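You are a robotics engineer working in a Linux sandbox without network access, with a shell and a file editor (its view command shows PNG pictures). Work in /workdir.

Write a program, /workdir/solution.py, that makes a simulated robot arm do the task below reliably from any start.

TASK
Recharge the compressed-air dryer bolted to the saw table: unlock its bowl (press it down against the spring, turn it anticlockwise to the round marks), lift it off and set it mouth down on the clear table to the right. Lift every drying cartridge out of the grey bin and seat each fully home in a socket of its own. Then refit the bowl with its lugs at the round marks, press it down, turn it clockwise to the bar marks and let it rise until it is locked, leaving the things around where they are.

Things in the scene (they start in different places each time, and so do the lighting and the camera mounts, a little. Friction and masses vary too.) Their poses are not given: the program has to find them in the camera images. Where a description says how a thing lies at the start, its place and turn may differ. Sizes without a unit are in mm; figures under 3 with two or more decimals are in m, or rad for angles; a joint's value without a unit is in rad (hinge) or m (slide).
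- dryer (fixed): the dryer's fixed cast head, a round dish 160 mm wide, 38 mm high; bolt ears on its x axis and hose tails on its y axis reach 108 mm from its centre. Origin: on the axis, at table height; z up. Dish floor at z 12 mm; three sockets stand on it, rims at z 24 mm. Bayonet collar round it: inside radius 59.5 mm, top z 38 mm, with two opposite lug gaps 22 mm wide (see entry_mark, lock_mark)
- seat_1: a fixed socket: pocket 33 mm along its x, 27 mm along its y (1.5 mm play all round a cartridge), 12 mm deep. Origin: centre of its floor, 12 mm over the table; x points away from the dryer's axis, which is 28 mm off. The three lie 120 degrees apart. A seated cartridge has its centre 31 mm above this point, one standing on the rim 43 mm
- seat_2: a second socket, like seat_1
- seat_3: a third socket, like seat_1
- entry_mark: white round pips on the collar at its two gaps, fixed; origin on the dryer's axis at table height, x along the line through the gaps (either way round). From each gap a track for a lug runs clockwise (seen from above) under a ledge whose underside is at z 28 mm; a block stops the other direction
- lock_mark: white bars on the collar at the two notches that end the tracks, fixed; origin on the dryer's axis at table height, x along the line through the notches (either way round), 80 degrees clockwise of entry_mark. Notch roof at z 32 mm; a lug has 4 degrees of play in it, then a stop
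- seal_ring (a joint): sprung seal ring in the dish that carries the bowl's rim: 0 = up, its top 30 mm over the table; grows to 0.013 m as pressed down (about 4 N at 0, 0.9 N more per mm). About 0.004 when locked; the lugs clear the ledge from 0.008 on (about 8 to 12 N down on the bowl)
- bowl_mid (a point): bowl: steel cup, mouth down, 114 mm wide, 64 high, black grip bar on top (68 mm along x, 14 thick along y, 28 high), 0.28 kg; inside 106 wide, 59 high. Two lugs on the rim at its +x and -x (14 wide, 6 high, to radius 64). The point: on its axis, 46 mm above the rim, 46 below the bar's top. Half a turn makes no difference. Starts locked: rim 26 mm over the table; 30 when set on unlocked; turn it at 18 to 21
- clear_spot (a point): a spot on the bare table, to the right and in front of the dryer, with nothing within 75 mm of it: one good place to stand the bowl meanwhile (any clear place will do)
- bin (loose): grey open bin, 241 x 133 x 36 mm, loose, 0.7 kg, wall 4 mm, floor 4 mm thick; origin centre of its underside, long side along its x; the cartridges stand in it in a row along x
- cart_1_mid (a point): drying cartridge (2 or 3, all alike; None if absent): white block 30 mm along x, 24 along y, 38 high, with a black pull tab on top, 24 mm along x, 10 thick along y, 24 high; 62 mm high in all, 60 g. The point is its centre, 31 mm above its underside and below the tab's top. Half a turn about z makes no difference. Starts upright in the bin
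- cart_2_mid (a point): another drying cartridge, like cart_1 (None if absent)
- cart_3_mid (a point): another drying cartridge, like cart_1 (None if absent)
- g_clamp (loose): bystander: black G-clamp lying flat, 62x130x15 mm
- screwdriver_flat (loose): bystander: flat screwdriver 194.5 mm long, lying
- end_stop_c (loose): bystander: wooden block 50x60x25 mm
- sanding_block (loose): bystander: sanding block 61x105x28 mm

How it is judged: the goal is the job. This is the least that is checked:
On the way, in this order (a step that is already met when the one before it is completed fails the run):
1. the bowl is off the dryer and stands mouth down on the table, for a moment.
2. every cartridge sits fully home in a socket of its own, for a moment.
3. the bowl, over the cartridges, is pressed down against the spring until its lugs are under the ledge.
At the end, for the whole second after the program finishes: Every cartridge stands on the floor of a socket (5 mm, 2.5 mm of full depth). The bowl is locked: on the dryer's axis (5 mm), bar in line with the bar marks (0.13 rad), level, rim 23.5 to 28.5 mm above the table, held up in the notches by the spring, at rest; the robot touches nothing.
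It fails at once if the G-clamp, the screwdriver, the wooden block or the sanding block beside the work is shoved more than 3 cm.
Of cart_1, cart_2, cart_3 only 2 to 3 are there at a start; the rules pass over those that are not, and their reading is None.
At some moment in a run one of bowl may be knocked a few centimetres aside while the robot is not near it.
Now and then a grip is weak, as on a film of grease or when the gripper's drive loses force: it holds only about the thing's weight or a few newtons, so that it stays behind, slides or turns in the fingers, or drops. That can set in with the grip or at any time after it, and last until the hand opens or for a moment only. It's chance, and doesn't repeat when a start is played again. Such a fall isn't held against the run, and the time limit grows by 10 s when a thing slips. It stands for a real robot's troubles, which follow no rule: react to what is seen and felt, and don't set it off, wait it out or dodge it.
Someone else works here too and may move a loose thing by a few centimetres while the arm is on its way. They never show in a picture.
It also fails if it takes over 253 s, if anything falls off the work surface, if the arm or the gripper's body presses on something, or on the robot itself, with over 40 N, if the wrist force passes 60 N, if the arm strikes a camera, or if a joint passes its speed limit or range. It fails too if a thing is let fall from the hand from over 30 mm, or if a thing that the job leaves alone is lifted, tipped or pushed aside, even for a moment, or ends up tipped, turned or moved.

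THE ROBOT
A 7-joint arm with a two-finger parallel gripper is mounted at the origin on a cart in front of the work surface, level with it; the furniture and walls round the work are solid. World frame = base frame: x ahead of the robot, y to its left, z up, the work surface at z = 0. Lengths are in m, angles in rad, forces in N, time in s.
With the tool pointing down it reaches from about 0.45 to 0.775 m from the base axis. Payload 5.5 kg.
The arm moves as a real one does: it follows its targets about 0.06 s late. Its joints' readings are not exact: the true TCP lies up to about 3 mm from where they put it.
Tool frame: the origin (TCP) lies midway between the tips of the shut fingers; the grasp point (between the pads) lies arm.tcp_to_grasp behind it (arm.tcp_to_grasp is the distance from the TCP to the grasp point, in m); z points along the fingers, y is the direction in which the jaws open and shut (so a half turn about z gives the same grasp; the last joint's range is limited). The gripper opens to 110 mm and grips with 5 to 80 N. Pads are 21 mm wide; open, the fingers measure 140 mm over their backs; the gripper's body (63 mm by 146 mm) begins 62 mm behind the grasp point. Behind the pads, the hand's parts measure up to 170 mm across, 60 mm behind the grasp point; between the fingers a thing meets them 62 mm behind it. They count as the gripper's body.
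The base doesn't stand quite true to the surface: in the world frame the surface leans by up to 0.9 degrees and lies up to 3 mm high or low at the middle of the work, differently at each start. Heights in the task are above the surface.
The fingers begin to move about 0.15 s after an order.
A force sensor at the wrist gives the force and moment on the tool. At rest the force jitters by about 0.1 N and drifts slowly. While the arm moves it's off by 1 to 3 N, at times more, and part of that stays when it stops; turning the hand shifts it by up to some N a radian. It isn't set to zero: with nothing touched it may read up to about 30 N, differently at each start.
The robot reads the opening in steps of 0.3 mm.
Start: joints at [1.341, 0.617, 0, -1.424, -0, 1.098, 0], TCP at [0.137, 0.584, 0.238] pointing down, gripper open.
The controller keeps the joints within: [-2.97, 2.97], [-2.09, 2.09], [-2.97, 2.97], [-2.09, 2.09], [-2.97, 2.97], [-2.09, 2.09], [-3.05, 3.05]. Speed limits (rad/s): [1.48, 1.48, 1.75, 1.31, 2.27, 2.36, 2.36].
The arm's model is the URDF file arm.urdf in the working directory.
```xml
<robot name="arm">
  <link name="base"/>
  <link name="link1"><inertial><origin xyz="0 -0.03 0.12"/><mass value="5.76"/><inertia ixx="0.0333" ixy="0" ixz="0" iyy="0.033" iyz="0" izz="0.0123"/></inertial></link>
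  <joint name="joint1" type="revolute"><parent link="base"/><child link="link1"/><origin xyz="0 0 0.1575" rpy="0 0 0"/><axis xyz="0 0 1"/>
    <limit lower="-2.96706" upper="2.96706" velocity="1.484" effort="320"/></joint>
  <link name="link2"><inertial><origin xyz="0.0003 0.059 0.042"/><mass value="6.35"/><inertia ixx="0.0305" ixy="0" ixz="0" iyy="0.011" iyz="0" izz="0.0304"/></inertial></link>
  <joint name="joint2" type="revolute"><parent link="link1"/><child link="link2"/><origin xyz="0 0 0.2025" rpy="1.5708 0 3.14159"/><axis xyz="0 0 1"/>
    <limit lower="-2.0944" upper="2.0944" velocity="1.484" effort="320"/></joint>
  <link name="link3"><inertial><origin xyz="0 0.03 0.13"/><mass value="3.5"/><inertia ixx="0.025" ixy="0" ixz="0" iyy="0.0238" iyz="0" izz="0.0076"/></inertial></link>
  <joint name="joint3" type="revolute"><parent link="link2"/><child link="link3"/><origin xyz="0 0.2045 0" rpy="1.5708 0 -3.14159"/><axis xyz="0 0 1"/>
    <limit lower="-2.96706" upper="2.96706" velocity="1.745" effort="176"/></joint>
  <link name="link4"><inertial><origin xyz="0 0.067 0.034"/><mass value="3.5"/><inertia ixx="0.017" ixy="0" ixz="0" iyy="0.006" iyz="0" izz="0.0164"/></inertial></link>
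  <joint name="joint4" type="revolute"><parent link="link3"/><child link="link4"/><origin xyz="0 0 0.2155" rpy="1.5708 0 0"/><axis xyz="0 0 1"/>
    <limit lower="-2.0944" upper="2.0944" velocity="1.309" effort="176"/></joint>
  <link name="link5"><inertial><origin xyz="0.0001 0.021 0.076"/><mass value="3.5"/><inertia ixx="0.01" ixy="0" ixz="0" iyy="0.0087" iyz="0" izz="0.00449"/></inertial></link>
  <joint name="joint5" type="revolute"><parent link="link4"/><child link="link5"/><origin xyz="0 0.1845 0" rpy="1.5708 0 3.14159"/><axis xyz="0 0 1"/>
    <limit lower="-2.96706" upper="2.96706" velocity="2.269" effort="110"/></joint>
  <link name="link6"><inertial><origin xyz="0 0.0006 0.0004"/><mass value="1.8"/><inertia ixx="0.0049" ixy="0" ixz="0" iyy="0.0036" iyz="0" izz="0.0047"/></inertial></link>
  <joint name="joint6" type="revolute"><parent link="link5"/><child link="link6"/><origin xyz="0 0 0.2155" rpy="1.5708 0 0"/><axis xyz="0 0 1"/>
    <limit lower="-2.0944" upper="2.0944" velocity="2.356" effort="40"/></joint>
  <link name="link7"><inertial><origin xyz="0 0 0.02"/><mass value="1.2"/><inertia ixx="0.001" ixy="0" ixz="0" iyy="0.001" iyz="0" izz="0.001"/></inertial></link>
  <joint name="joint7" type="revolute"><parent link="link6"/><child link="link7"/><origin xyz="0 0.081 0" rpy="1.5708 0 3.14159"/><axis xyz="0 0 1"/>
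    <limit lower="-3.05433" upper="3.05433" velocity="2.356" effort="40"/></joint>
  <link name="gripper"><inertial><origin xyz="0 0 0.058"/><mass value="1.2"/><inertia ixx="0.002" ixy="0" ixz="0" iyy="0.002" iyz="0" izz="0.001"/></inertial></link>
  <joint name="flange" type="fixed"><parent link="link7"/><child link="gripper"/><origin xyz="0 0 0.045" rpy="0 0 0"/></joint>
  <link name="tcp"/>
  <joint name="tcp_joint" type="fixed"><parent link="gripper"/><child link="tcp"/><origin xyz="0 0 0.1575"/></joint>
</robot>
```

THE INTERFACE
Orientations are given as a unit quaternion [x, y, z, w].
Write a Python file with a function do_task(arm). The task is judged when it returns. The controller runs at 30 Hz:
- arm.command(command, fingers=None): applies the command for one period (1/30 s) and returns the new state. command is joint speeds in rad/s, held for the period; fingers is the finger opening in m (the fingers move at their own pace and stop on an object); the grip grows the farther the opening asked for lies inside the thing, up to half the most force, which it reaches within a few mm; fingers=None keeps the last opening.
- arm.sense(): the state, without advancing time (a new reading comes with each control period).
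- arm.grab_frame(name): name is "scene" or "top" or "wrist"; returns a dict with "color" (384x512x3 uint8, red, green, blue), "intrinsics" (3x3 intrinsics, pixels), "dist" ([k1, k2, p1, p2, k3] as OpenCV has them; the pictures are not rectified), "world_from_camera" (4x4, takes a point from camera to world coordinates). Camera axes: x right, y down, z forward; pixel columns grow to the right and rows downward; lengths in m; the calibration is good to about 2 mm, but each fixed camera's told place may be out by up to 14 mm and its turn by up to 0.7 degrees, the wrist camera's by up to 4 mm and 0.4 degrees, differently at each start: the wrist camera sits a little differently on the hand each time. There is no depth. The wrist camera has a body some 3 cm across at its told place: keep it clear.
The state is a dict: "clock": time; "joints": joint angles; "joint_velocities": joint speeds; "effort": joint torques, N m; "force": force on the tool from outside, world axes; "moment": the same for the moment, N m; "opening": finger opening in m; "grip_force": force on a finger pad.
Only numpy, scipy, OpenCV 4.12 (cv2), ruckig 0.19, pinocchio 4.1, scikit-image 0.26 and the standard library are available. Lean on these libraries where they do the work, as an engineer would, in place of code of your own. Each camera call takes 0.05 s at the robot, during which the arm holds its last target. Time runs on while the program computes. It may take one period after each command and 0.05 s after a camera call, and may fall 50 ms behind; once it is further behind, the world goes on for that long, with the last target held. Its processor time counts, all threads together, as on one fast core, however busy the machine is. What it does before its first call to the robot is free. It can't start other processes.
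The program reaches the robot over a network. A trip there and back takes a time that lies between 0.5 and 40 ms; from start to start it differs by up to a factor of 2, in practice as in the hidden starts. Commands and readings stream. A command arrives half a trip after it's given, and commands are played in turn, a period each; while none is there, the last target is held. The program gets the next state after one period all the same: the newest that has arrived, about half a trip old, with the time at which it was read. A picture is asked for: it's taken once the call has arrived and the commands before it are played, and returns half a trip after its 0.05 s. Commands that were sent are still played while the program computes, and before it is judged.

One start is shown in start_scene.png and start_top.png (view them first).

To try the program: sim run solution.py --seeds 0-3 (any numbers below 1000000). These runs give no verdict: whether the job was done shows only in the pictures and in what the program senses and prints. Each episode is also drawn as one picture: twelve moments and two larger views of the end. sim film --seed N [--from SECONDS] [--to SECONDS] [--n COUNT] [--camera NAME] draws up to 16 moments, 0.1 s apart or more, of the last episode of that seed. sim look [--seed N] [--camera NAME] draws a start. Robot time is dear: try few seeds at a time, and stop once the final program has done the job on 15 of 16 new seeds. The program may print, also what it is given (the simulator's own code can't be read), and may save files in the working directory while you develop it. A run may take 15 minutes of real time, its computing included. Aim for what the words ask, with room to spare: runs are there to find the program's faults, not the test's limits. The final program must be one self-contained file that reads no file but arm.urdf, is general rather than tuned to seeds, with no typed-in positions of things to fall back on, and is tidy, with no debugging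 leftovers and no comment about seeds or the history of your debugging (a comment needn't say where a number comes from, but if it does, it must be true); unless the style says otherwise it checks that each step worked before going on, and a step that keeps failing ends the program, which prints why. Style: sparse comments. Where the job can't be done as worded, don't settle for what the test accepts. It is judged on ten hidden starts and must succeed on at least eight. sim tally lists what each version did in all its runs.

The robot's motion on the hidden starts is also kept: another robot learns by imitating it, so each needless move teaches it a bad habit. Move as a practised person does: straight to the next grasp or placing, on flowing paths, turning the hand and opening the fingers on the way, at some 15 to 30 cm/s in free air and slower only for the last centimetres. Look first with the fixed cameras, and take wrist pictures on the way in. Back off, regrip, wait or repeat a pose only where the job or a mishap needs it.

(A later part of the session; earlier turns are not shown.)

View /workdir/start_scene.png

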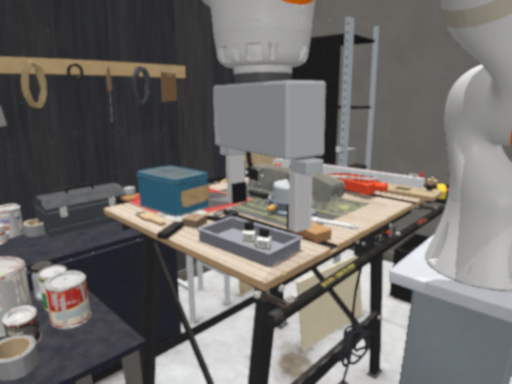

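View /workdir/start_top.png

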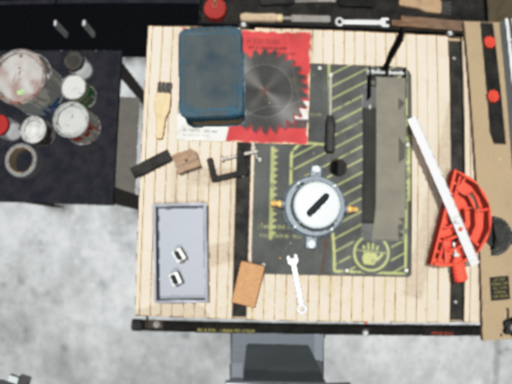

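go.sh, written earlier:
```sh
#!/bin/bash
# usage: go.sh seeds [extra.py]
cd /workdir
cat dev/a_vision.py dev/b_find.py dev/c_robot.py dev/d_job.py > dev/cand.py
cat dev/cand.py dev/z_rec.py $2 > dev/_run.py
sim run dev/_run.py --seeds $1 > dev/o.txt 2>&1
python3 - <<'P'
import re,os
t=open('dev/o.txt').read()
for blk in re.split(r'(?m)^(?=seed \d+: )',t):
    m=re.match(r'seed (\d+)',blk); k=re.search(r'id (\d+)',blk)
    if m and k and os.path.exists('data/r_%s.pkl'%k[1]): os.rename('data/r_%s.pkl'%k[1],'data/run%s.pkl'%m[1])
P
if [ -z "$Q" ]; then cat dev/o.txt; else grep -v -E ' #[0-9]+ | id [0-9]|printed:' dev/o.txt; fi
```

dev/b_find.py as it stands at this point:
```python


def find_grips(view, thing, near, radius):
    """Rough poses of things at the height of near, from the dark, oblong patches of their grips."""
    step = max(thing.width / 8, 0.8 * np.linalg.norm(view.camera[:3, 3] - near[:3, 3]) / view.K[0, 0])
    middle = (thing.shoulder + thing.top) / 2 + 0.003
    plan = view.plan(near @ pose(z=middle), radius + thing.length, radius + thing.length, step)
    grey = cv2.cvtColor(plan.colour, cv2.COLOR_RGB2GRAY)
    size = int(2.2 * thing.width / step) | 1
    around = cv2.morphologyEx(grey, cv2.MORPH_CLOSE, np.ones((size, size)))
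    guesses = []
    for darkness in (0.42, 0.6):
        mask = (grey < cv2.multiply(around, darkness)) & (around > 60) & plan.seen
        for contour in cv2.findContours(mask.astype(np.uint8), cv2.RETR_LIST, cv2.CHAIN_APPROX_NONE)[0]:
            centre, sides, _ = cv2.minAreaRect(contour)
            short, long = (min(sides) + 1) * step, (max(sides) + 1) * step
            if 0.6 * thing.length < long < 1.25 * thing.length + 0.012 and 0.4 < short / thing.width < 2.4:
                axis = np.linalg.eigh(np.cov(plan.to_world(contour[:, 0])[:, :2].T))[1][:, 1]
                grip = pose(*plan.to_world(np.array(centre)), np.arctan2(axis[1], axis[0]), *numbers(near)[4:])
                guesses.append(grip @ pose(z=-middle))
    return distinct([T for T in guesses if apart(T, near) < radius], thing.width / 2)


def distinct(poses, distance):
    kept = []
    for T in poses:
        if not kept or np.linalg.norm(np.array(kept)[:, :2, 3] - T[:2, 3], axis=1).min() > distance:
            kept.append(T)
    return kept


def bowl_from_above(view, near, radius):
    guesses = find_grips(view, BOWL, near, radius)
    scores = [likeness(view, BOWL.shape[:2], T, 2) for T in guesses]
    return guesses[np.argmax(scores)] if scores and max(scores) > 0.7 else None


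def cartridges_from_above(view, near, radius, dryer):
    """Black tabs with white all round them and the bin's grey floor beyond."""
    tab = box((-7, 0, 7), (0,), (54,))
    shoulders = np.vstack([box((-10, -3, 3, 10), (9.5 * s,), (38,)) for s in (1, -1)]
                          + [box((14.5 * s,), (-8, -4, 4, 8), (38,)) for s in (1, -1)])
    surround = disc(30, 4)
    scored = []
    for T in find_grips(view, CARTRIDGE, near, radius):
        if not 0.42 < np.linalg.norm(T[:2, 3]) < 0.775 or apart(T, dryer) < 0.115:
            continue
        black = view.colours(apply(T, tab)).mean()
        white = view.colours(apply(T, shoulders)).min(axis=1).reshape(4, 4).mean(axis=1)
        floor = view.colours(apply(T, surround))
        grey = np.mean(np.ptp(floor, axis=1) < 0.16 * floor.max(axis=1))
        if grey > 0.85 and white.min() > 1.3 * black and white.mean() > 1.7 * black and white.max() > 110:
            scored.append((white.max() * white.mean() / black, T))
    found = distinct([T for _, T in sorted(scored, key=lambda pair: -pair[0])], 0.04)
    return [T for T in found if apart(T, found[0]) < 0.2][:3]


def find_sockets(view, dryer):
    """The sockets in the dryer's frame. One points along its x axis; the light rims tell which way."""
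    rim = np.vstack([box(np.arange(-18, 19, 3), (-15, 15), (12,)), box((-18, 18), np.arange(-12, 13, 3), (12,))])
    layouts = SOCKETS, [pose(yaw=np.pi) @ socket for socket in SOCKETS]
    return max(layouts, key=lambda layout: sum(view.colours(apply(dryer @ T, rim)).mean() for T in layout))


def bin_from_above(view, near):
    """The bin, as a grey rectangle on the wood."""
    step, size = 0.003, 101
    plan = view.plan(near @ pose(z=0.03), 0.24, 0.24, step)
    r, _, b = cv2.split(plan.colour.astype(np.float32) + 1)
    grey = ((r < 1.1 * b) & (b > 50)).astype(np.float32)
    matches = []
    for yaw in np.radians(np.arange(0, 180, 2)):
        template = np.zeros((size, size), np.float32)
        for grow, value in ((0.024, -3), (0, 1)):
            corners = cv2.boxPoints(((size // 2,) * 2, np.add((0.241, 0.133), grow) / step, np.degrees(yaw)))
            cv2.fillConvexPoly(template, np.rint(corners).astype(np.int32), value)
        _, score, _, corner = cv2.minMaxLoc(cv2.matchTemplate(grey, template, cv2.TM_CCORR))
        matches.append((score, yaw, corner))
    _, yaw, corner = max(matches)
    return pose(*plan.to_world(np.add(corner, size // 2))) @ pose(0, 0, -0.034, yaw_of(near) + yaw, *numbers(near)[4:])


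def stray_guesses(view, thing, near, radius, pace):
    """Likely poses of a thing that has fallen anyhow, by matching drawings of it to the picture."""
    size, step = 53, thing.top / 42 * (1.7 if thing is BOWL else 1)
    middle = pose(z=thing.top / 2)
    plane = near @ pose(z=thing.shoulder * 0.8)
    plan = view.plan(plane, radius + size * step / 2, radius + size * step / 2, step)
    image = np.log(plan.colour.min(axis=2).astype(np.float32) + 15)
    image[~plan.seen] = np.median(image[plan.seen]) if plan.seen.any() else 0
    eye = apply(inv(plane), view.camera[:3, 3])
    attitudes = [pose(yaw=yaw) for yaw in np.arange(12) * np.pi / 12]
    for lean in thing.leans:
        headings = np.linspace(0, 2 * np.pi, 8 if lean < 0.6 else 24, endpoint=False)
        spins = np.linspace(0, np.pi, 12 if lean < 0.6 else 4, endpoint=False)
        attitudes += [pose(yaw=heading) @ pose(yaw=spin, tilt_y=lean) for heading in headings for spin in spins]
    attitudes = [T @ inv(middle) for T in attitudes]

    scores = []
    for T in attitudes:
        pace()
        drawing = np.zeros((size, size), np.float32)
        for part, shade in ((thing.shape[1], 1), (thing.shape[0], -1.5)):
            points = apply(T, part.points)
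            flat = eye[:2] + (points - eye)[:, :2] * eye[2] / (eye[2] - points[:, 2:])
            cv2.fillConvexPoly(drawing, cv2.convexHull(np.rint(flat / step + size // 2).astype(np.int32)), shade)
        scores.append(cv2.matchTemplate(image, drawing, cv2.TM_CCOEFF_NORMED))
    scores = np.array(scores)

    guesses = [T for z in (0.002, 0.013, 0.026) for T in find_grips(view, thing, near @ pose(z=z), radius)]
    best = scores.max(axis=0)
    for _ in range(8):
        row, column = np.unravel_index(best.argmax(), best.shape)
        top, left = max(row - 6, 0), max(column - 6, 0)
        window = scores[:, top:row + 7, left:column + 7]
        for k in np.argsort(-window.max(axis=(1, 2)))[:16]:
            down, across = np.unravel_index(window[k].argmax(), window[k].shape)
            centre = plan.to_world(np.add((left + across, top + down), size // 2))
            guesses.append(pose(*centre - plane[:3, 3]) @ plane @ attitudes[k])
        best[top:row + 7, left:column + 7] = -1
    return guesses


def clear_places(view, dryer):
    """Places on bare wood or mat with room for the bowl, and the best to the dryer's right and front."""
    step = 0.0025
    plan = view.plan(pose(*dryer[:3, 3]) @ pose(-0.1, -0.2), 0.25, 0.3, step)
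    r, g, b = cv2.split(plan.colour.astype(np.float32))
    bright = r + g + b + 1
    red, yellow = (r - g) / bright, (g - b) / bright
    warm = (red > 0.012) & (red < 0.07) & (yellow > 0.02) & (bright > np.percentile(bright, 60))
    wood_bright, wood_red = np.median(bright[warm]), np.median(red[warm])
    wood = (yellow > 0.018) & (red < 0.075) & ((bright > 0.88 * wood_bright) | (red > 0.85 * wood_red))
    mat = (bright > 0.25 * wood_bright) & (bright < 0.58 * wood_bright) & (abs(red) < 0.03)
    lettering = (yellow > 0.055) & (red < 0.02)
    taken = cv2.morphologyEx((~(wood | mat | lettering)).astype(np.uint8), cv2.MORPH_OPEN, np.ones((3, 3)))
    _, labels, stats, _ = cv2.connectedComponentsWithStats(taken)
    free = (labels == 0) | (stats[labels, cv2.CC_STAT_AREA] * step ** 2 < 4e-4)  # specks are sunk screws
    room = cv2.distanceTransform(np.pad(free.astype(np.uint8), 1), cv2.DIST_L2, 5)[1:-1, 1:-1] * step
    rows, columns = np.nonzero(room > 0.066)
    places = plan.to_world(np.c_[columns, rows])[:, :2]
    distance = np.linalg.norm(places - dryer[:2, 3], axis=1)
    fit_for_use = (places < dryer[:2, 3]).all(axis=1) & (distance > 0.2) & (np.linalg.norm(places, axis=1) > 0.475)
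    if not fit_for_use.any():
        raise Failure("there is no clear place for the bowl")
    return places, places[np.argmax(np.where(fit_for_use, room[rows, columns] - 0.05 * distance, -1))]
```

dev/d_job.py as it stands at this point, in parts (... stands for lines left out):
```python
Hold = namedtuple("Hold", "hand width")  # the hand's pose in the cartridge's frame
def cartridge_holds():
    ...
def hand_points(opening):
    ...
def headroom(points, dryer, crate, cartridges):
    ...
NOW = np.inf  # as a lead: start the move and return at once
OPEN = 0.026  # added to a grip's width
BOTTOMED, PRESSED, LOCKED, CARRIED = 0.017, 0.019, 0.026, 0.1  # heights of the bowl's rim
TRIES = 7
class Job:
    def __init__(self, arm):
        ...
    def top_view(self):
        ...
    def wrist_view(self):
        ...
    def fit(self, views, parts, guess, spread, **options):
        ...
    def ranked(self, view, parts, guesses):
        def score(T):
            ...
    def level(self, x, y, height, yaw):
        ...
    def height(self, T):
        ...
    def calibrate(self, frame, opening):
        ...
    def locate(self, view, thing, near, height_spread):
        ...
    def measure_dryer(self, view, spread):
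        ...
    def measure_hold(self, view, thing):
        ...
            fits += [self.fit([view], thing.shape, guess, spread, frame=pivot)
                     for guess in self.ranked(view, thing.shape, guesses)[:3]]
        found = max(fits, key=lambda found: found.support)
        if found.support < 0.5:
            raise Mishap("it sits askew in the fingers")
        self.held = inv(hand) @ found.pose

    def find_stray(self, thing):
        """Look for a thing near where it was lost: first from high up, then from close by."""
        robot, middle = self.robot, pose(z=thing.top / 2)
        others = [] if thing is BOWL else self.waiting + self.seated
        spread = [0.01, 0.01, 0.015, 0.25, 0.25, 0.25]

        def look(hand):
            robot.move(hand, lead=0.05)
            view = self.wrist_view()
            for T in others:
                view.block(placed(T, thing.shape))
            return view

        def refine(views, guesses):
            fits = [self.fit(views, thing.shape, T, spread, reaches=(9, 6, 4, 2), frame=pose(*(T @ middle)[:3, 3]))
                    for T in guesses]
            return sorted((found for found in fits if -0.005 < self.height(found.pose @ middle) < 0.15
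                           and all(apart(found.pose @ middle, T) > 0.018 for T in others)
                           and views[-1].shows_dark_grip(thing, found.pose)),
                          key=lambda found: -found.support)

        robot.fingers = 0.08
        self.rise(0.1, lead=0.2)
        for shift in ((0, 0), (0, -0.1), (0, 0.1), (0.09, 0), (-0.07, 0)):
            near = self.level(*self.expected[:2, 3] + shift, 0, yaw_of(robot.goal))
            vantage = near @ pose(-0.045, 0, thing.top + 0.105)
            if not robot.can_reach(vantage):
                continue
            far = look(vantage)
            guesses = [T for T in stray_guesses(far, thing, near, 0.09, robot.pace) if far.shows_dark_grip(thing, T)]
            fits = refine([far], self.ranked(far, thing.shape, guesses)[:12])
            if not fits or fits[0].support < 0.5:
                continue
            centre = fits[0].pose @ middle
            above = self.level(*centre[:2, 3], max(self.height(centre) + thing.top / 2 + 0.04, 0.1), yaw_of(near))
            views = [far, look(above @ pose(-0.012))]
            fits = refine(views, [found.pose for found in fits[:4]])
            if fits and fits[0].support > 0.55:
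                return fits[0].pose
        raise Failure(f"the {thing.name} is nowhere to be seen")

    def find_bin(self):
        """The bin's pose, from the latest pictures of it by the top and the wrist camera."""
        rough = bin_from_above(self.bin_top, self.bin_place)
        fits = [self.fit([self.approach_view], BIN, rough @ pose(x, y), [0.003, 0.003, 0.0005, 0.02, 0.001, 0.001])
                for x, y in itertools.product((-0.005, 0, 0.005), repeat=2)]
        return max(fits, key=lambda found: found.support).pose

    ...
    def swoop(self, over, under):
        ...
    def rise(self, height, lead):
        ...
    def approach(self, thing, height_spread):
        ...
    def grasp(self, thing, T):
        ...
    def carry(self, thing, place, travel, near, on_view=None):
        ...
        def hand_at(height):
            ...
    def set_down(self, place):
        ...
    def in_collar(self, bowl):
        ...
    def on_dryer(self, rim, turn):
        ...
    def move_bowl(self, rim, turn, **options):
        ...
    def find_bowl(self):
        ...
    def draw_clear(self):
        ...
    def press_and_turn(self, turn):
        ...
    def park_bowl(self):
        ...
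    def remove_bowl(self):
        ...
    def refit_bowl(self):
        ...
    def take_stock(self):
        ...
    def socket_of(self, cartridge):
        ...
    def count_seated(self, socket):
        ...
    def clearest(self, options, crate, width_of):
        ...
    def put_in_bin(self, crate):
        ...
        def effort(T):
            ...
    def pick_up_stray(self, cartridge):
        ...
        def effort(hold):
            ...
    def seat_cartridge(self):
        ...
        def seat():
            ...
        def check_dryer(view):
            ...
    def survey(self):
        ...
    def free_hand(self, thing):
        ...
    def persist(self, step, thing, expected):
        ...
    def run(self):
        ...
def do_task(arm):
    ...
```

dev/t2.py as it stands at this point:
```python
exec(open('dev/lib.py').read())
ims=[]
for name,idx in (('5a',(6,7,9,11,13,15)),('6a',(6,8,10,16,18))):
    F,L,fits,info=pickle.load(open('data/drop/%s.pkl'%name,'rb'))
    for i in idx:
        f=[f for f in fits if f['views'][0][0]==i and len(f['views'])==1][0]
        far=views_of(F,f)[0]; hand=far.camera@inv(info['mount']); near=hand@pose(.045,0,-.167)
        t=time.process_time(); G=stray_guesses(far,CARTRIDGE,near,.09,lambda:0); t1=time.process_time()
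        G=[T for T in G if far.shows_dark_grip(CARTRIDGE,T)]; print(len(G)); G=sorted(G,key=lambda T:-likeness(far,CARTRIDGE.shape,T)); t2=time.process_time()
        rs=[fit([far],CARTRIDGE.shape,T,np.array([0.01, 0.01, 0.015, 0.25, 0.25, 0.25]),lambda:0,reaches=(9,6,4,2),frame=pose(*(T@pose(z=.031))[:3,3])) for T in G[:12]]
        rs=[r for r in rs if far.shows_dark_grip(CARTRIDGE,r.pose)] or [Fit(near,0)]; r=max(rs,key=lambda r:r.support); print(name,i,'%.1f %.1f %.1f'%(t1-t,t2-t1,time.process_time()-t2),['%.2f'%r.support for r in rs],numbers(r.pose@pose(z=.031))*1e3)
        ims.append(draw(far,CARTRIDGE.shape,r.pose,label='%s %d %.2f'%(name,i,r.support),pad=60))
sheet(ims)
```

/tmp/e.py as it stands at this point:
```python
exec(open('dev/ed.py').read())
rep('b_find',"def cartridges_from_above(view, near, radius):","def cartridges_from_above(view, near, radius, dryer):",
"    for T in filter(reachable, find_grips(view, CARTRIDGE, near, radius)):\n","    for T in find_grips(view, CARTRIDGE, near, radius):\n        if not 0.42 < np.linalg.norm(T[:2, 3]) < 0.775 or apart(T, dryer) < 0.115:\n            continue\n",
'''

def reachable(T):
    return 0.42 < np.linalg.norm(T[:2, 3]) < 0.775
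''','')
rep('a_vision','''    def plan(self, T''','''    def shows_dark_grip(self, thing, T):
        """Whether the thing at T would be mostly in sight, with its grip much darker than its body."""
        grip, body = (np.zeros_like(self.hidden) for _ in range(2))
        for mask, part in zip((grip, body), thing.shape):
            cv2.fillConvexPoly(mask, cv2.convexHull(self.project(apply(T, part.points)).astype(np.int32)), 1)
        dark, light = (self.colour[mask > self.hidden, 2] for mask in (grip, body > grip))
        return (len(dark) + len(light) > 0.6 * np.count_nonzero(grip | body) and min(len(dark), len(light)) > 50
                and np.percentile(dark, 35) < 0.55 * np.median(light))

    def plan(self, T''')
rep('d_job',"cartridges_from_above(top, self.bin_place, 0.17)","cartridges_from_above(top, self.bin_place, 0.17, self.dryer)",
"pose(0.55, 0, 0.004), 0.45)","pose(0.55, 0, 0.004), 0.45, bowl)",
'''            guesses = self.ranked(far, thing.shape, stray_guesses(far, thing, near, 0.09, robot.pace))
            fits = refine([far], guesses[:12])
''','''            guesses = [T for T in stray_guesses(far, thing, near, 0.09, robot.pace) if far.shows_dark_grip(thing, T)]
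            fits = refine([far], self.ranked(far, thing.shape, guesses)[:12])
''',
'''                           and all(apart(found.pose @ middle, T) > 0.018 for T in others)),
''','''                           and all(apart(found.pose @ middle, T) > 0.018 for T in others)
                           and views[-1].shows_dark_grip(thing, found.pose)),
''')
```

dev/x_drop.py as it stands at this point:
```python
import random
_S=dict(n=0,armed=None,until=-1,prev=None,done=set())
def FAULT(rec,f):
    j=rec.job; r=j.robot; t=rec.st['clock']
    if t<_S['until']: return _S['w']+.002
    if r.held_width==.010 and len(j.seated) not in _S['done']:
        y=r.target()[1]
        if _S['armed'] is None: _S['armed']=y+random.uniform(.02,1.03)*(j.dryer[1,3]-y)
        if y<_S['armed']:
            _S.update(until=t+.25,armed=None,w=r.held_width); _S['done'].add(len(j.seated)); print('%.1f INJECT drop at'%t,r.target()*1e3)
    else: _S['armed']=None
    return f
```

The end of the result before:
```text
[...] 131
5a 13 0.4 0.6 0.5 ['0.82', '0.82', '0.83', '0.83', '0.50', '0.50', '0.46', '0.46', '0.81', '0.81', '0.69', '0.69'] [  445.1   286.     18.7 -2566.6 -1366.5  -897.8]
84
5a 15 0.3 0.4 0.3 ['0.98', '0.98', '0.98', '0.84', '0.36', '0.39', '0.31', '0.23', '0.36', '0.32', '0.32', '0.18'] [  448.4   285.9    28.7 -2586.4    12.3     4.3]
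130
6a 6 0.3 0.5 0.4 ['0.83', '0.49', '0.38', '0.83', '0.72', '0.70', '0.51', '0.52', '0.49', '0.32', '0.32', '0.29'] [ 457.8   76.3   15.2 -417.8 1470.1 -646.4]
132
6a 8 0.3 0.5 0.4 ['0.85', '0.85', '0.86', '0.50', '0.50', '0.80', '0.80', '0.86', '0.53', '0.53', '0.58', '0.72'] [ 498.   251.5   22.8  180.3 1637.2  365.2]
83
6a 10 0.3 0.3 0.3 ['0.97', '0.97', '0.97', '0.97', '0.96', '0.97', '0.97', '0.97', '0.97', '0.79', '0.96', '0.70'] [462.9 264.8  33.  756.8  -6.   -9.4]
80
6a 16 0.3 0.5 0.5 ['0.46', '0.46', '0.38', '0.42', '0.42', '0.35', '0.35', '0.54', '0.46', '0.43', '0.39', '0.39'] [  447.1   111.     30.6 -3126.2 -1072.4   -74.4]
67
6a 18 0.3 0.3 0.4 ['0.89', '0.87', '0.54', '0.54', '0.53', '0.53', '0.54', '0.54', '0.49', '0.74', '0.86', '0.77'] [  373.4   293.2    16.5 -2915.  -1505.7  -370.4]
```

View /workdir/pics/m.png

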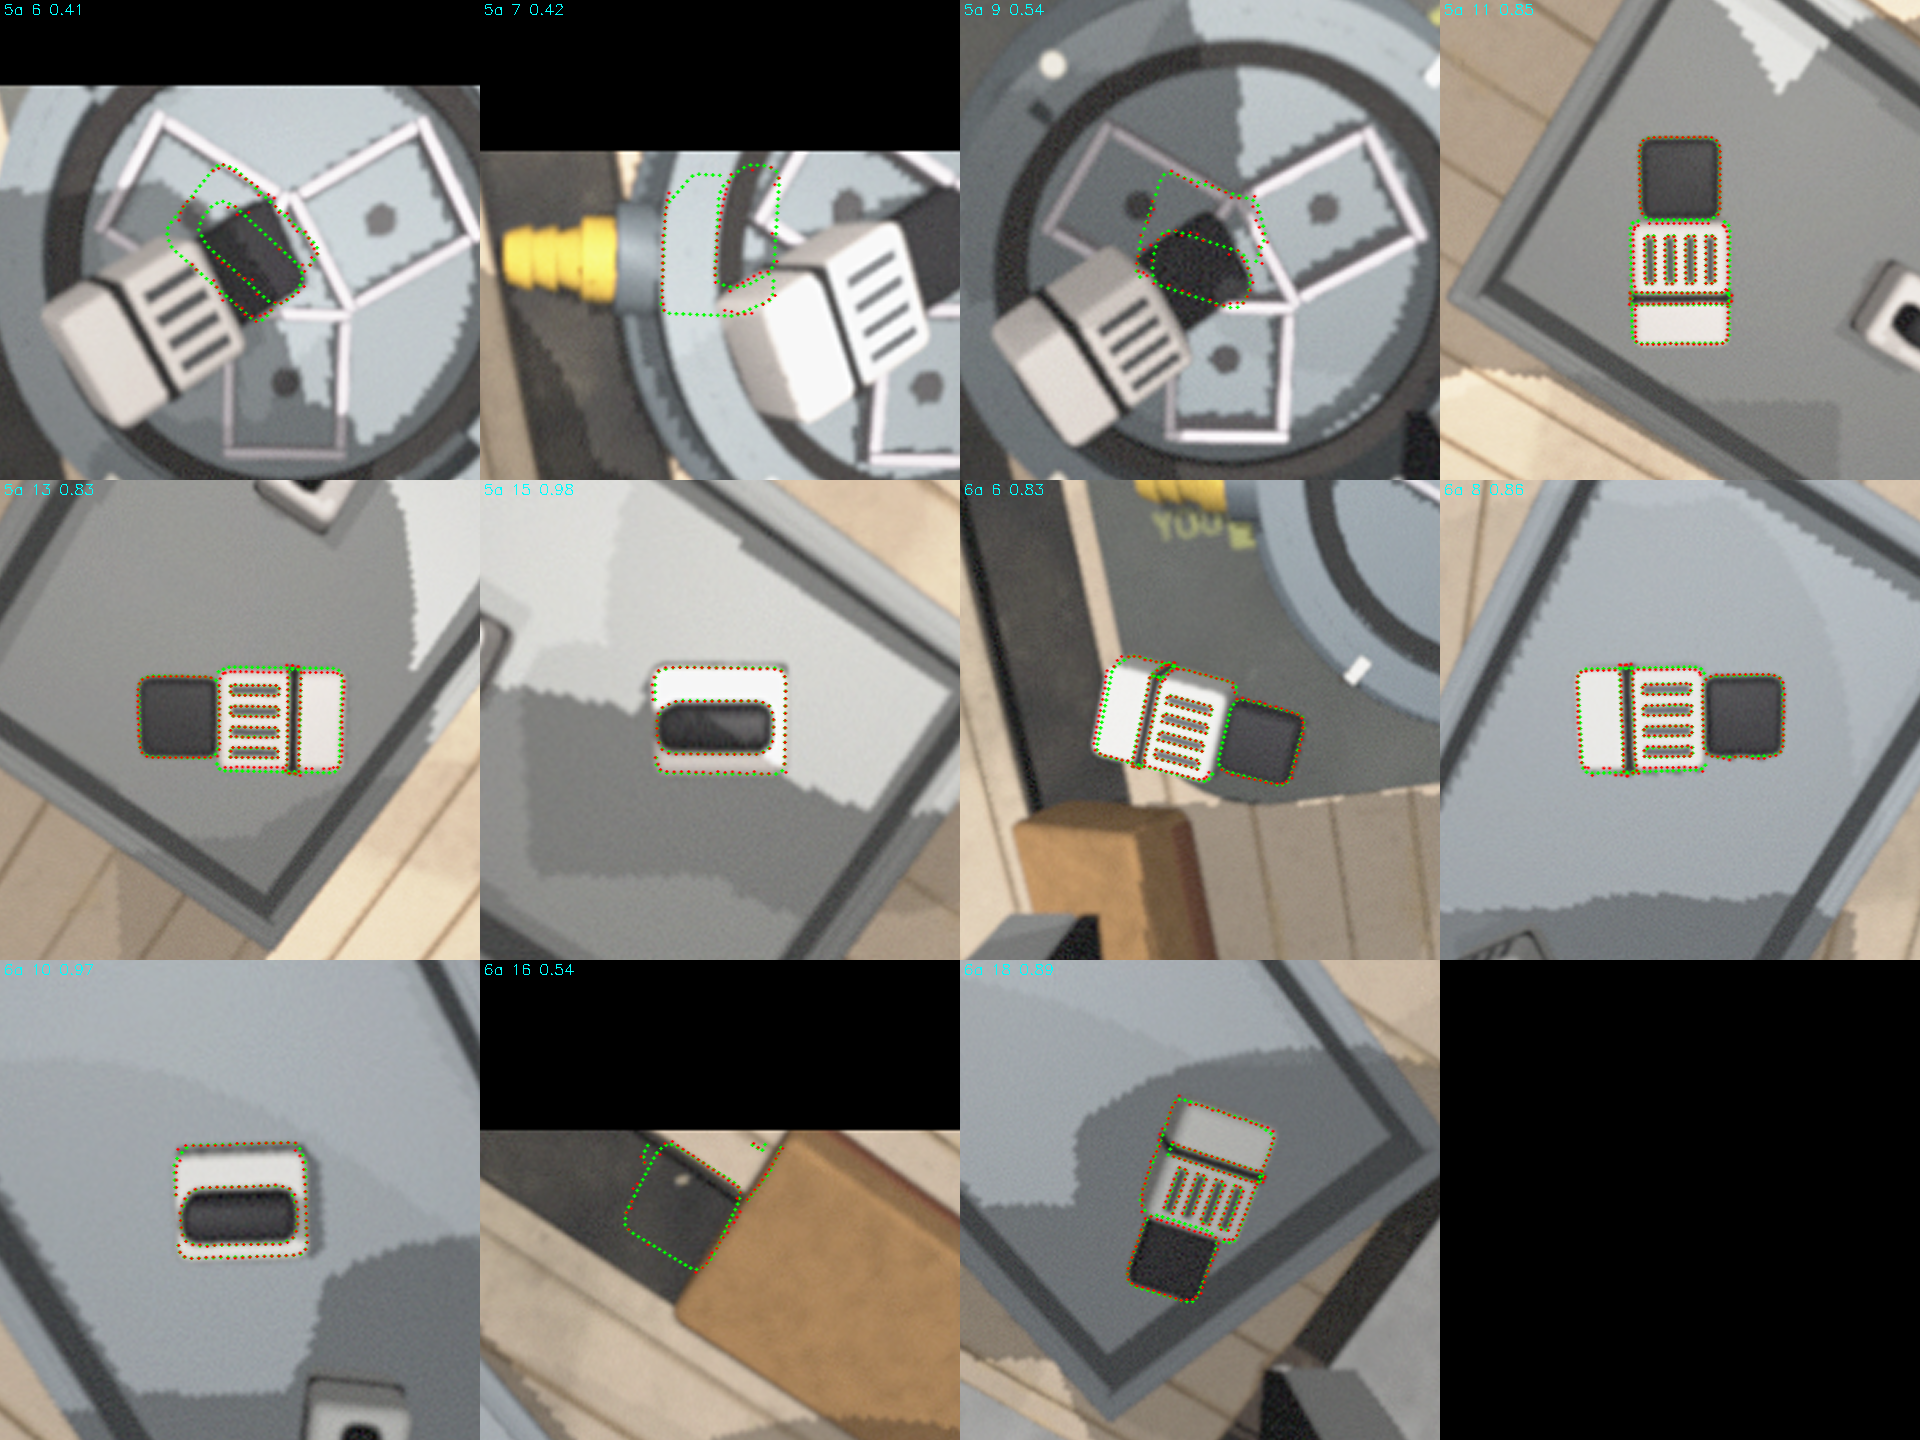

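```bash
cd /workdir; cat > /tmp/e.py <<'E'
exec(open('dev/ed.py').read())
rep('b_find','''        for part, shade in ((thing.shape[1], 1), (thing.shape[0], -1.5)):
''','''        markings = [(part, -0.3) for part in thing.shape if part.face and T[:3, :3] @ part.face @ eye > 0.3 * eye[2]]
        for part, shade in [(thing.shape[1], 1), *markings, (thing.shape[0], -1.5)]:
''','''            cv2.fillConvexPoly(drawing, cv2.convexHull(np.rint(flat / step + size // 2).astype(np.int32)), shade)
''','''            cv2.fillConvexPoly(drawing, cv2.convexHull(np.rint(4 * flat / step + 2 * size).astype(np.int32)), shade)
        drawing = cv2.resize(drawing, (size, size), interpolation=cv2.INTER_AREA)
''',"drawing = np.zeros((size, size), np.float32)","drawing = np.zeros((4 * size, 4 * size), np.float32)")
s=open('dev/d_job.py').read()
a=s.index("    def find_stray"); b=s.index("    def find_bin")
s=s[:a]+'''    def fit_stray(self, views, thing, guesses, others):
        """Fits from the guesses, best first, that are neither in the table nor one of the others."""
        middle, fits = pose(z=thing.top / 2), []
        for guess in guesses:
            found = self.fit(views, thing.shape, guess, [0.01, 0.01, 0.015, 0.25, 0.25, 0.25],
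                             reaches=(9, 6, 4, 2), frame=pose(*(guess @ middle)[:3, 3]))
            lowest = apply(inv(self.dryer) @ found.pose, thing.shape[1].points)[:, 2].min()
            if (-0.012 < lowest < 0.15 and all(apart(found.pose @ middle, T) > 0.018 for T in others)
                    and views[-1].shows_dark_grip(thing, found.pose)):
                fits.append(found)
            if len(fits) >= 10 and max(found.support for found in fits) > 0.7:
                break
        return sorted(fits, key=lambda found: -found.support)

    def find_stray(self, thing):
        """Look for a thing near where it was lost: first from high up, then from close by."""
        robot = self.robot
        others = [] if thing is BOWL else self.waiting + self.seated

        def look(hand):
            robot.move(hand, lead=0.05)
            view = self.wrist_view()
            for T in others:
                view.block(placed(T, thing.shape))
            return view

        robot.fingers = 0.08
        self.rise(0.1, lead=0.2)
        for shift in ((0, 0), (0, -0.1), (0, 0.1), (0.09, 0), (-0.07, 0)):
            near = self.level(*self.expected[:2, 3] + shift, 0, yaw_of(robot.goal))
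            vantage = near @ pose(-0.045, 0, thing.top + 0.105)
            if not robot.can_reach(vantage):
                continue
            far = look(vantage)
            guesses = [T for T in stray_guesses(far, thing, near, 0.09, robot.pace) if far.shows_dark_grip(thing, T)]
            fits = self.fit_stray([far], thing, self.ranked(far, thing.shape, guesses), others)
            if not fits or fits[0].support < 0.55:
                continue
            centre = fits[0].pose @ pose(z=thing.top / 2)
            above = self.level(*centre[:2, 3], max(self.height(centre) + thing.top / 2 + 0.04, 0.1), yaw_of(near))
            close = look(above @ pose(-0.012))
            fits = self.fit_stray([far, close], thing, [found.pose for found in fits[:6]], others)
            if fits and fits[0].support > 0.55:
                return fits[0].pose
        raise Failure(f"the {thing.name} is nowhere to be seen")

'''+s[b:]
open('dev/d_job.py','w').write(s)
E
python3 /tmp/e.py; cat > dev/t2.py <<'E'
exec(open('dev/lib.py').read())
class R: pace=staticmethod(lambda:0)
ims=[]
for name,idx in (('5a',(6,7,9,11,13,15)),('6a',(6,8,10,16,18))):
    F,L,fits,info=pickle.load(open('data/drop/%s.pkl'%name,'rb'))
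    J=Job.__new__(Job); J.robot=R; J.dryer=info['dryer']
    for i in idx:
        f=[f for f in fits if f['views'][0][0]==i and len(f['views'])==1][0]
        far=views_of(F,f)[0]; hand=far.camera@inv(info['mount']); near=hand@pose(.045,0,-.167)
        t=time.process_time(); G=[T for T in stray_guesses(far,CARTRIDGE,near,.09,lambda:0) if far.shows_dark_grip(CARTRIDGE,T)]; t1=time.process_time()
        G=J.ranked(far,CARTRIDGE.shape,G); t2=time.process_time()
        rs=J.fit_stray([far],CARTRIDGE,G,[]); r=rs[0]
        print(name,i,len(rs),'%.1f %.1f %.1f'%(t1-t,t2-t1,time.process_time()-t2),['%.2f'%r.support for r in rs[:8]],numbers(r.pose@pose(z=.031))*1e3)
        ims.append(draw(far,CARTRIDGE.shape,r.pose,label='%s %d %.2f'%(name,i,r.support),pad=60))
sheet(ims)
E
python3 dev/t2.py
```

View /workdir/pics/m.png

```text
5a 6 10 4.0 0.3 0.5 ['0.77', '0.77', '0.76', '0.64', '0.50', '0.49', '0.46', '0.44'] [ 588.    60.3   38.   675.4 1822.3  685.5]
5a 7 125 0.8 0.3 5.5 ['0.47', '0.45', '0.45', '0.39', '0.39', '0.39', '0.38', '0.37'] [ 588.2   47.5    9.9  544.2 1184.6  561.7]
5a 9 12 0.7 0.3 0.6 ['0.87', '0.68', '0.66', '0.62', '0.61', '0.59', '0.59', '0.58'] [ 588.2   60.8   35.5  659.7 1824.8  656.8]
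5a 11 10 0.7 0.5 0.5 ['0.85', '0.85', '0.85', '0.85', '0.85', '0.85', '0.84', '0.84'] [  443.4   288.2    16.6 -2565.7 -1391.5  -879.6]
5a 13 10 0.6 0.3 0.4 ['0.83', '0.82', '0.82', '0.81', '0.66', '0.58', '0.56', '0.50'] [  445.1   286.     18.9 -2567.8 -1365.8  -899. ]
5a 15 10 0.6 0.3 0.3 ['0.98', '0.98', '0.98', '0.98', '0.98', '0.98', '0.84', '0.84'] [448.4 285.9  28.7 555.   12.5   4.5]
6a 6 10 0.7 0.4 0.6 ['0.83', '0.83', '0.83', '0.83', '0.70', '0.70', '0.53', '0.49'] [ 457.8   76.2   15.1 -413.3 1466.2 -641. ]
6a 8 10 0.7 0.4 0.4 ['0.86', '0.86', '0.86', '0.85', '0.85', '0.80', '0.80', '0.80'] [ 498.   251.5   22.3  186.6 1633.9  363.3]
6a 10 10 0.6 0.2 0.3 ['0.97', '0.97', '0.97', '0.97', '0.97', '0.97', '0.97', '0.97'] [462.9 264.8  33.  756.8  -6.   -9.4]
6a 16 84 0.7 0.2 3.5 ['0.57', '0.56', '0.52', '0.51', '0.51', '0.51', '0.49', '0.49'] [  447.4   111.5    33.8  3133.7 -1080.3   -86.6]
6a 18 10 0.6 0.2 0.5 ['0.87', '0.76', '0.76', '0.54', '0.54', '0.53', '0.53', '0.53'] [  373.4   293.2    16.8 -2908.8 -1505.9  -366.8]
```

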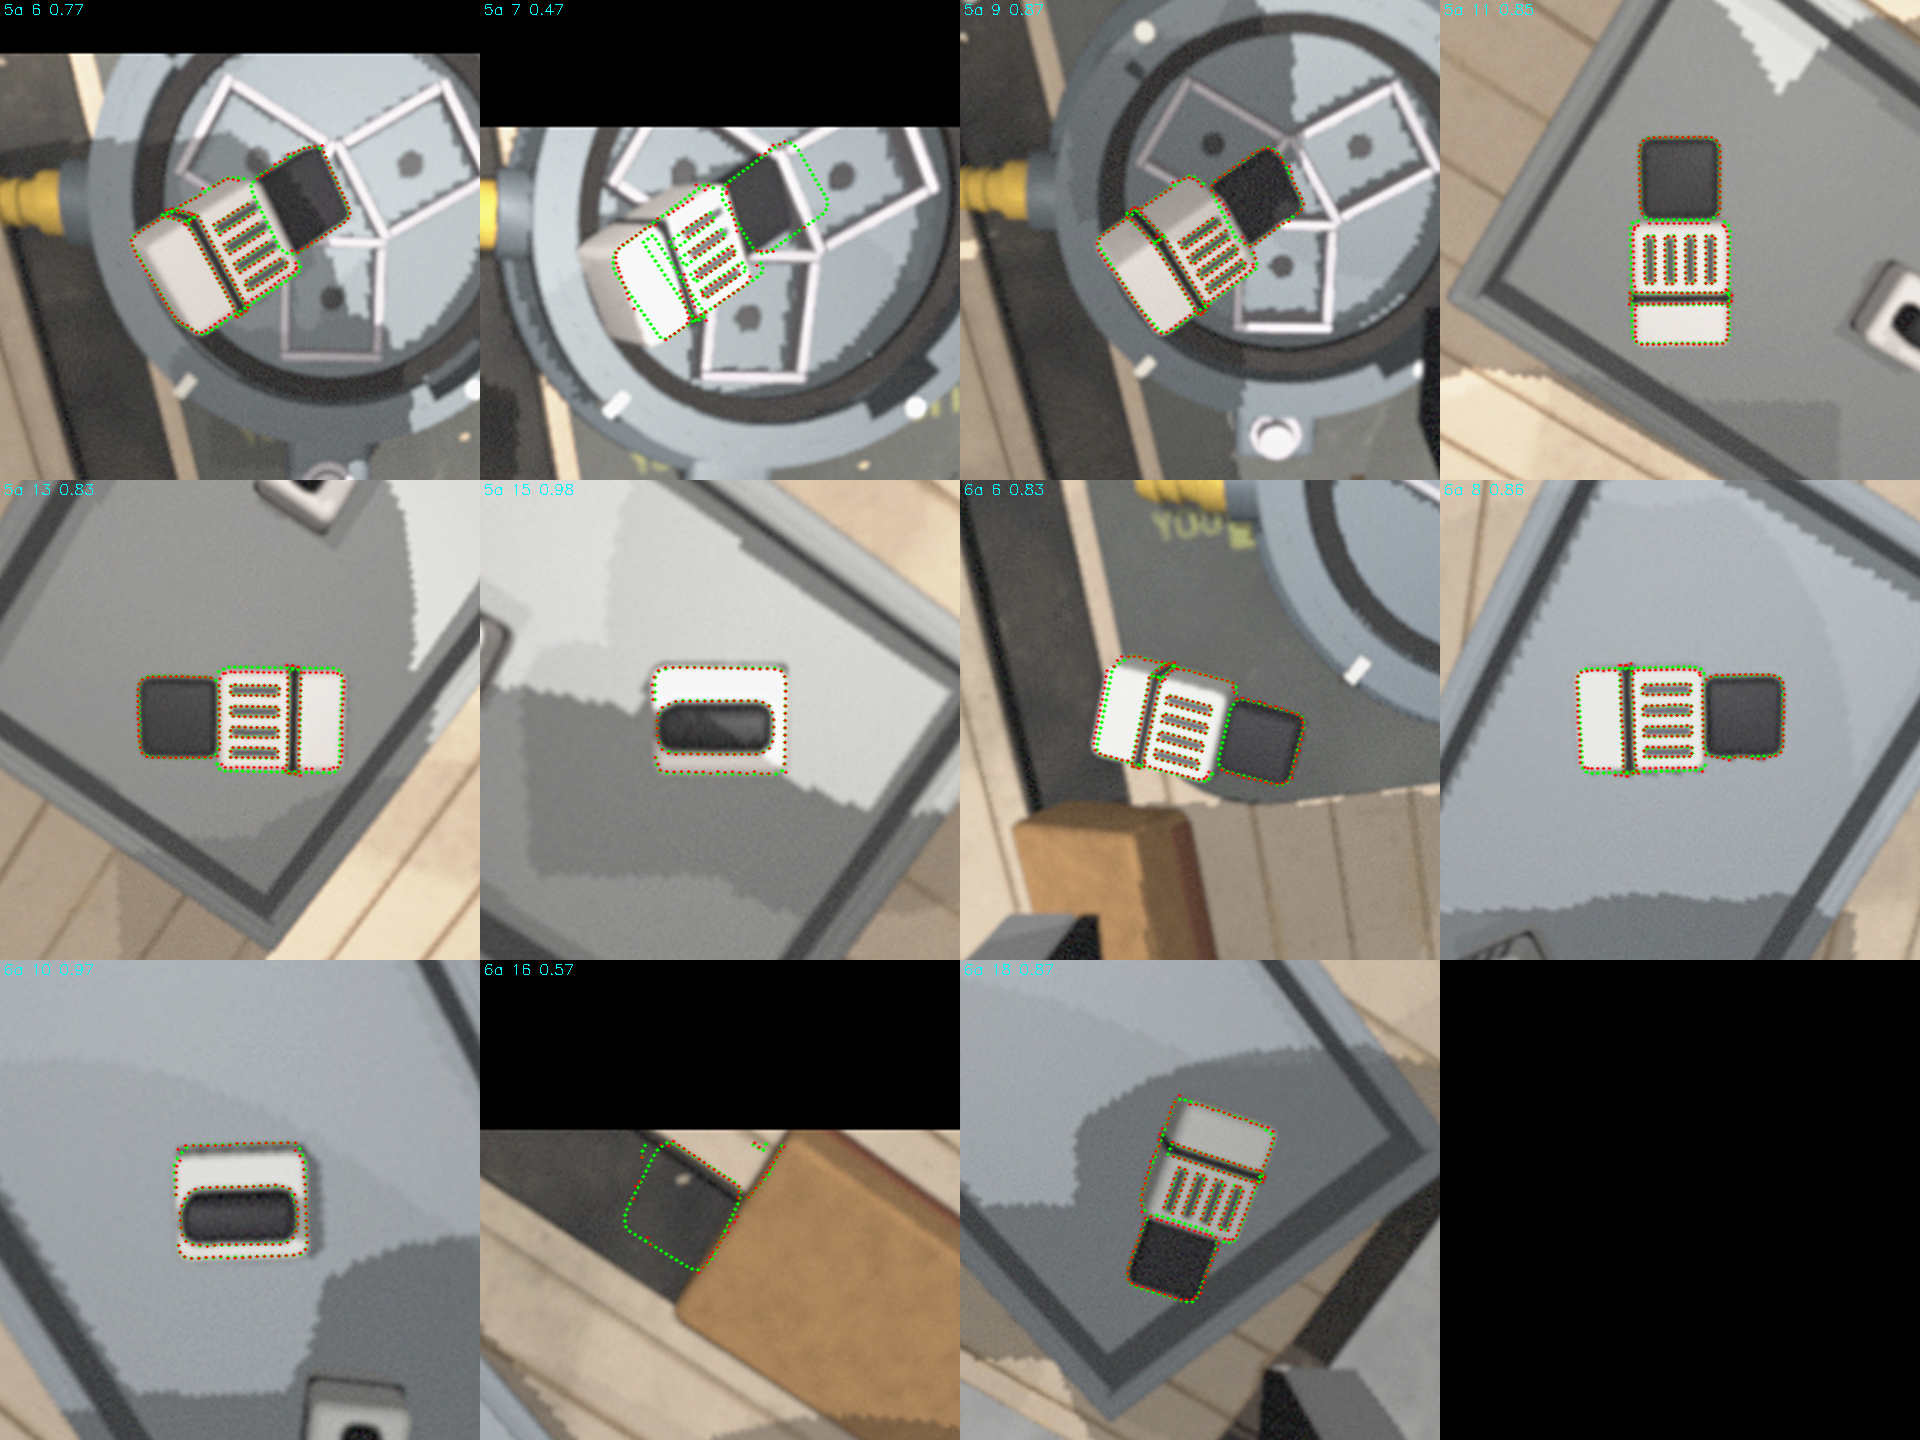

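```bash
cd /workdir; cat > /tmp/e.py <<'E'
exec(open('dev/ed.py').read())
rep('a_vision','''            cv2.fillConvexPoly(mask, cv2.convexHull(self.project(apply(T, part.points)).astype(np.int32)), 1)
''','''            hull = cv2.convexHull(self.project(apply(T, part.points)).astype(np.int32))
            cv2.fillConvexPoly(mask, hull, 1)
''','''        return (len(dark) + len(light) > 0.6 * np.count_nonzero(grip | body) and min(len(dark), len(light)) > 50
''','''        return (len(dark) > 50 and len(light) > 0.3 * cv2.contourArea(hull)
''',"would be mostly in sight","would be in sight")
rep('d_job',"self.ranked(far, thing.shape, guesses), others)","self.ranked(far, thing.shape, guesses)[:50], others)")
E
python3 /tmp/e.py; python3 dev/t2.py | cut -c1-70
cat > dev/x_drop.py <<'E'
import random
_S=dict(n=0,armed=None,until=-1,prev=None,done=set())
def FAULT(rec,f):
    j=rec.job; r=j.robot; t=rec.st['clock']
    if t<_S['until']: return _S['w']+.001
    if r.held_width==.010 and len(j.seated) not in _S['done'] and len(_S['done'])<2:
        if _S['armed'] is None: _S['armed']=t+random.uniform(.0,2.6)
        if t>_S['armed']:
            _S.update(until=t+.22,armed=None,w=r.held_width); _S['done'].add(len(j.seated)); print('%.1f INJECT drop at'%t,r.target()*1e3)
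    else: _S['armed']=None
    return f
E
Q=1 dev/go.sh 6-8 dev/x_drop.py
```

```text
5a 6 10 1.7 0.4 0.5 ['0.77', '0.77', '0.76', '0.64', '0.50', '0.49', '
5a 7 125 0.9 0.5 6.7 ['0.47', '0.45', '0.45', '0.39', '0.39', '0.39', 
5a 9 12 0.8 0.4 0.6 ['0.87', '0.68', '0.66', '0.62', '0.61', '0.59', '
5a 11 10 0.7 0.5 0.5 ['0.85', '0.85', '0.85', '0.85', '0.85', '0.85', 
5a 13 10 0.6 0.4 0.4 ['0.83', '0.82', '0.82', '0.81', '0.66', '0.58', 
5a 15 10 0.7 0.4 0.4 ['0.98', '0.98', '0.98', '0.98', '0.98', '0.98', 
6a 6 10 0.8 0.4 0.6 ['0.83', '0.83', '0.83', '0.83', '0.70', '0.70', '
6a 8 10 0.7 0.4 0.5 ['0.86', '0.86', '0.86', '0.85', '0.85', '0.80', '
6a 10 10 0.7 0.2 0.3 ['0.97', '0.97', '0.97', '0.97', '0.97', '0.97', 
6a 16 48 0.7 0.2 2.4 ['0.34', '0.32', '0.32', '0.28', '0.28', '0.27', 
6a 18 10 0.5 0.2 0.5 ['0.87', '0.76', '0.76', '0.54', '0.54', '0.53', 
seed 6: ran (29.54 s, 0.38 s of it while the program computed)
  peaks (forces smoothed over 0.04 s; joint_speed as a share of its limit): {'wrist_N': 24.6, 'joint_speed': 0.6}; upsets: ['bowl knocked at 12.3 s']
    15.7 INJECT drop at [ 471.2  161.8  135.2 -143.2   -0.6    2.6]
    16.4 s, cartridge: it slipped out of the fingers
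    Stopped: the next pose is out of the arm's reach.
    end 28.2 weak: ['7.9-7.9 med 21', '16.0-16.4 med 0']
seed 7: stopped at 273.01 s: out of time (273.01 s, 8.07 s of it while the program computed)
  peaks (forces smoothed over 0.04 s; joint_speed as a share of its limit): {'wrist_N': 21.6, 'joint_speed': 0.61}; upsets: ['bowl knocked at 12.3 s']
    15.0 INJECT drop at [ 564.6  258.2  135.1 -621.1   13.   -11.6]
    15.6 s, cartridge: it slipped out of the fingers
    65.1 s, cartridge: it slipped out of the fingers
    116.7 s, cartridge: it will not stand up
    165.2 s, cartridge: it will not stand up
    211.3 s, cartridge: it will not stand up
    257.9 s, cartridge: it will not stand up
    Traceback (most recent call last):
      File "/workdir/dev/_run.py", line 1202, in do_task
        try: _do(rec)
             ~~~^^^^^
      File "/workdir/dev/_run.py", line 1170, in do_task
        job.run()
        ~~~~~~~^^
      File "/workdir/dev/_run.py", line 1160, in run
        self.persist(self.seat_cartridge, CARTRIDGE, facing(self.waiting.pop(0), 0))
        ~~~~~~~~~~~~^^^^^^^^^^^^^^^^^^^^^^^^^^^^^^^^^^^^^^^^^^^^^^^^^^^^^^^^^^^^^^^^
      File "/workdir/dev/_run.py", line 1149, in persist
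        return step()
      File "/workdir/dev/_run.py", line 1064, in seat_cartridge
        elif (socket := self.socket_of(cartridge := self.find_stray(CARTRIDGE))) is not None:
                                                    ~~~~~~~~~~~~~~~^^^^^^^^^^^
      File "/workdir/dev/_run.py", line 808, in find_stray
        fits = self.fit_stray([far, close], thing, [found.pose for found in fits[:6]], others)
      File "/workdir/dev/_run.py", line 771, in fit_stray
        found = self.fit(views, thing.shape, guess, [0.01, 0.01, 0.015, 0.25, 0.25, 0.25],
      File "/workdir/dev/_run.py", line 702, in fit
        return fit(views, parts, guess, np.array(spread), self.robot.pace, **options)
      File "/workdir/dev/_run.py", line 1196, in fit
        t=rec.st['clock']; r=_fit(views,parts,guess,spread,pace,**k); fr=sys._getframe(1)
                             ~~~~^^^^^^^^^^^^^^^^^^^^^^^^^^^^^^^^^^^
      File "/workdir/dev/_run.py", line 266, in fit
        result = least_squares(misfit, u, loss=lambda z: robust_loss(z, len(u)), f_scale=reach / 4,
      File "/workdir/dev/_run.py", line 256, in misfit
        pace()
        ~~~~^^
      File "/workdir/dev/_run.py", line 580, in pace
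        self.tick()
        ~~~~~~~~~^^
      File "/workdir/dev/_run.py", line 550, in tick
        self.send()
        ~~~~~~~~~^^
      File "/workdir/dev/_run.py", line 546, in send
        self.state = self.arm.command(change / DT, self.fingers)
                     ~~~~~~~~~~~~~~~~^^^^^^^^^^^^^^^^^^^^^^^^^^^
      File "/workdir/dev/_run.py", line 1184, in command
        s.st=s.arm.command(v,f); r=s.job.robot; s.log.append((r.target(),f,s.st,r.held_width)); return s.st
             ~~~~~~~~~~~~~^^^^^
    Over: ended
    end 273.0 weak: ['15.2-15.6 med 0', '64.0-65.1 med 2', '74.8-74.9 med 7']
seed 8: ran (22.7 s, 0.37 s of it while the program computed)
  peaks (forces smoothed over 0.04 s; joint_speed as a share of its limit): {'wrist_N': 11.28, 'joint_speed': 0.55}
    15.2 INJECT drop at [528.7  57.5 132.7 287.5   2.4  -3.4]
    15.9 s, cartridge: it slipped out of the fingers
    Stopped: the fingers cannot get at a fallen cartridge.
    end 21.4 weak: ['15.5-15.9 med 0']
seed 6 drawn, picture: /workdir/pics/film_44_6.png
seed 7 drawn, picture: /workdir/pics/film_44_7.png
seed 8 drawn, picture: /workdir/pics/film_44_8.png
3 run
```

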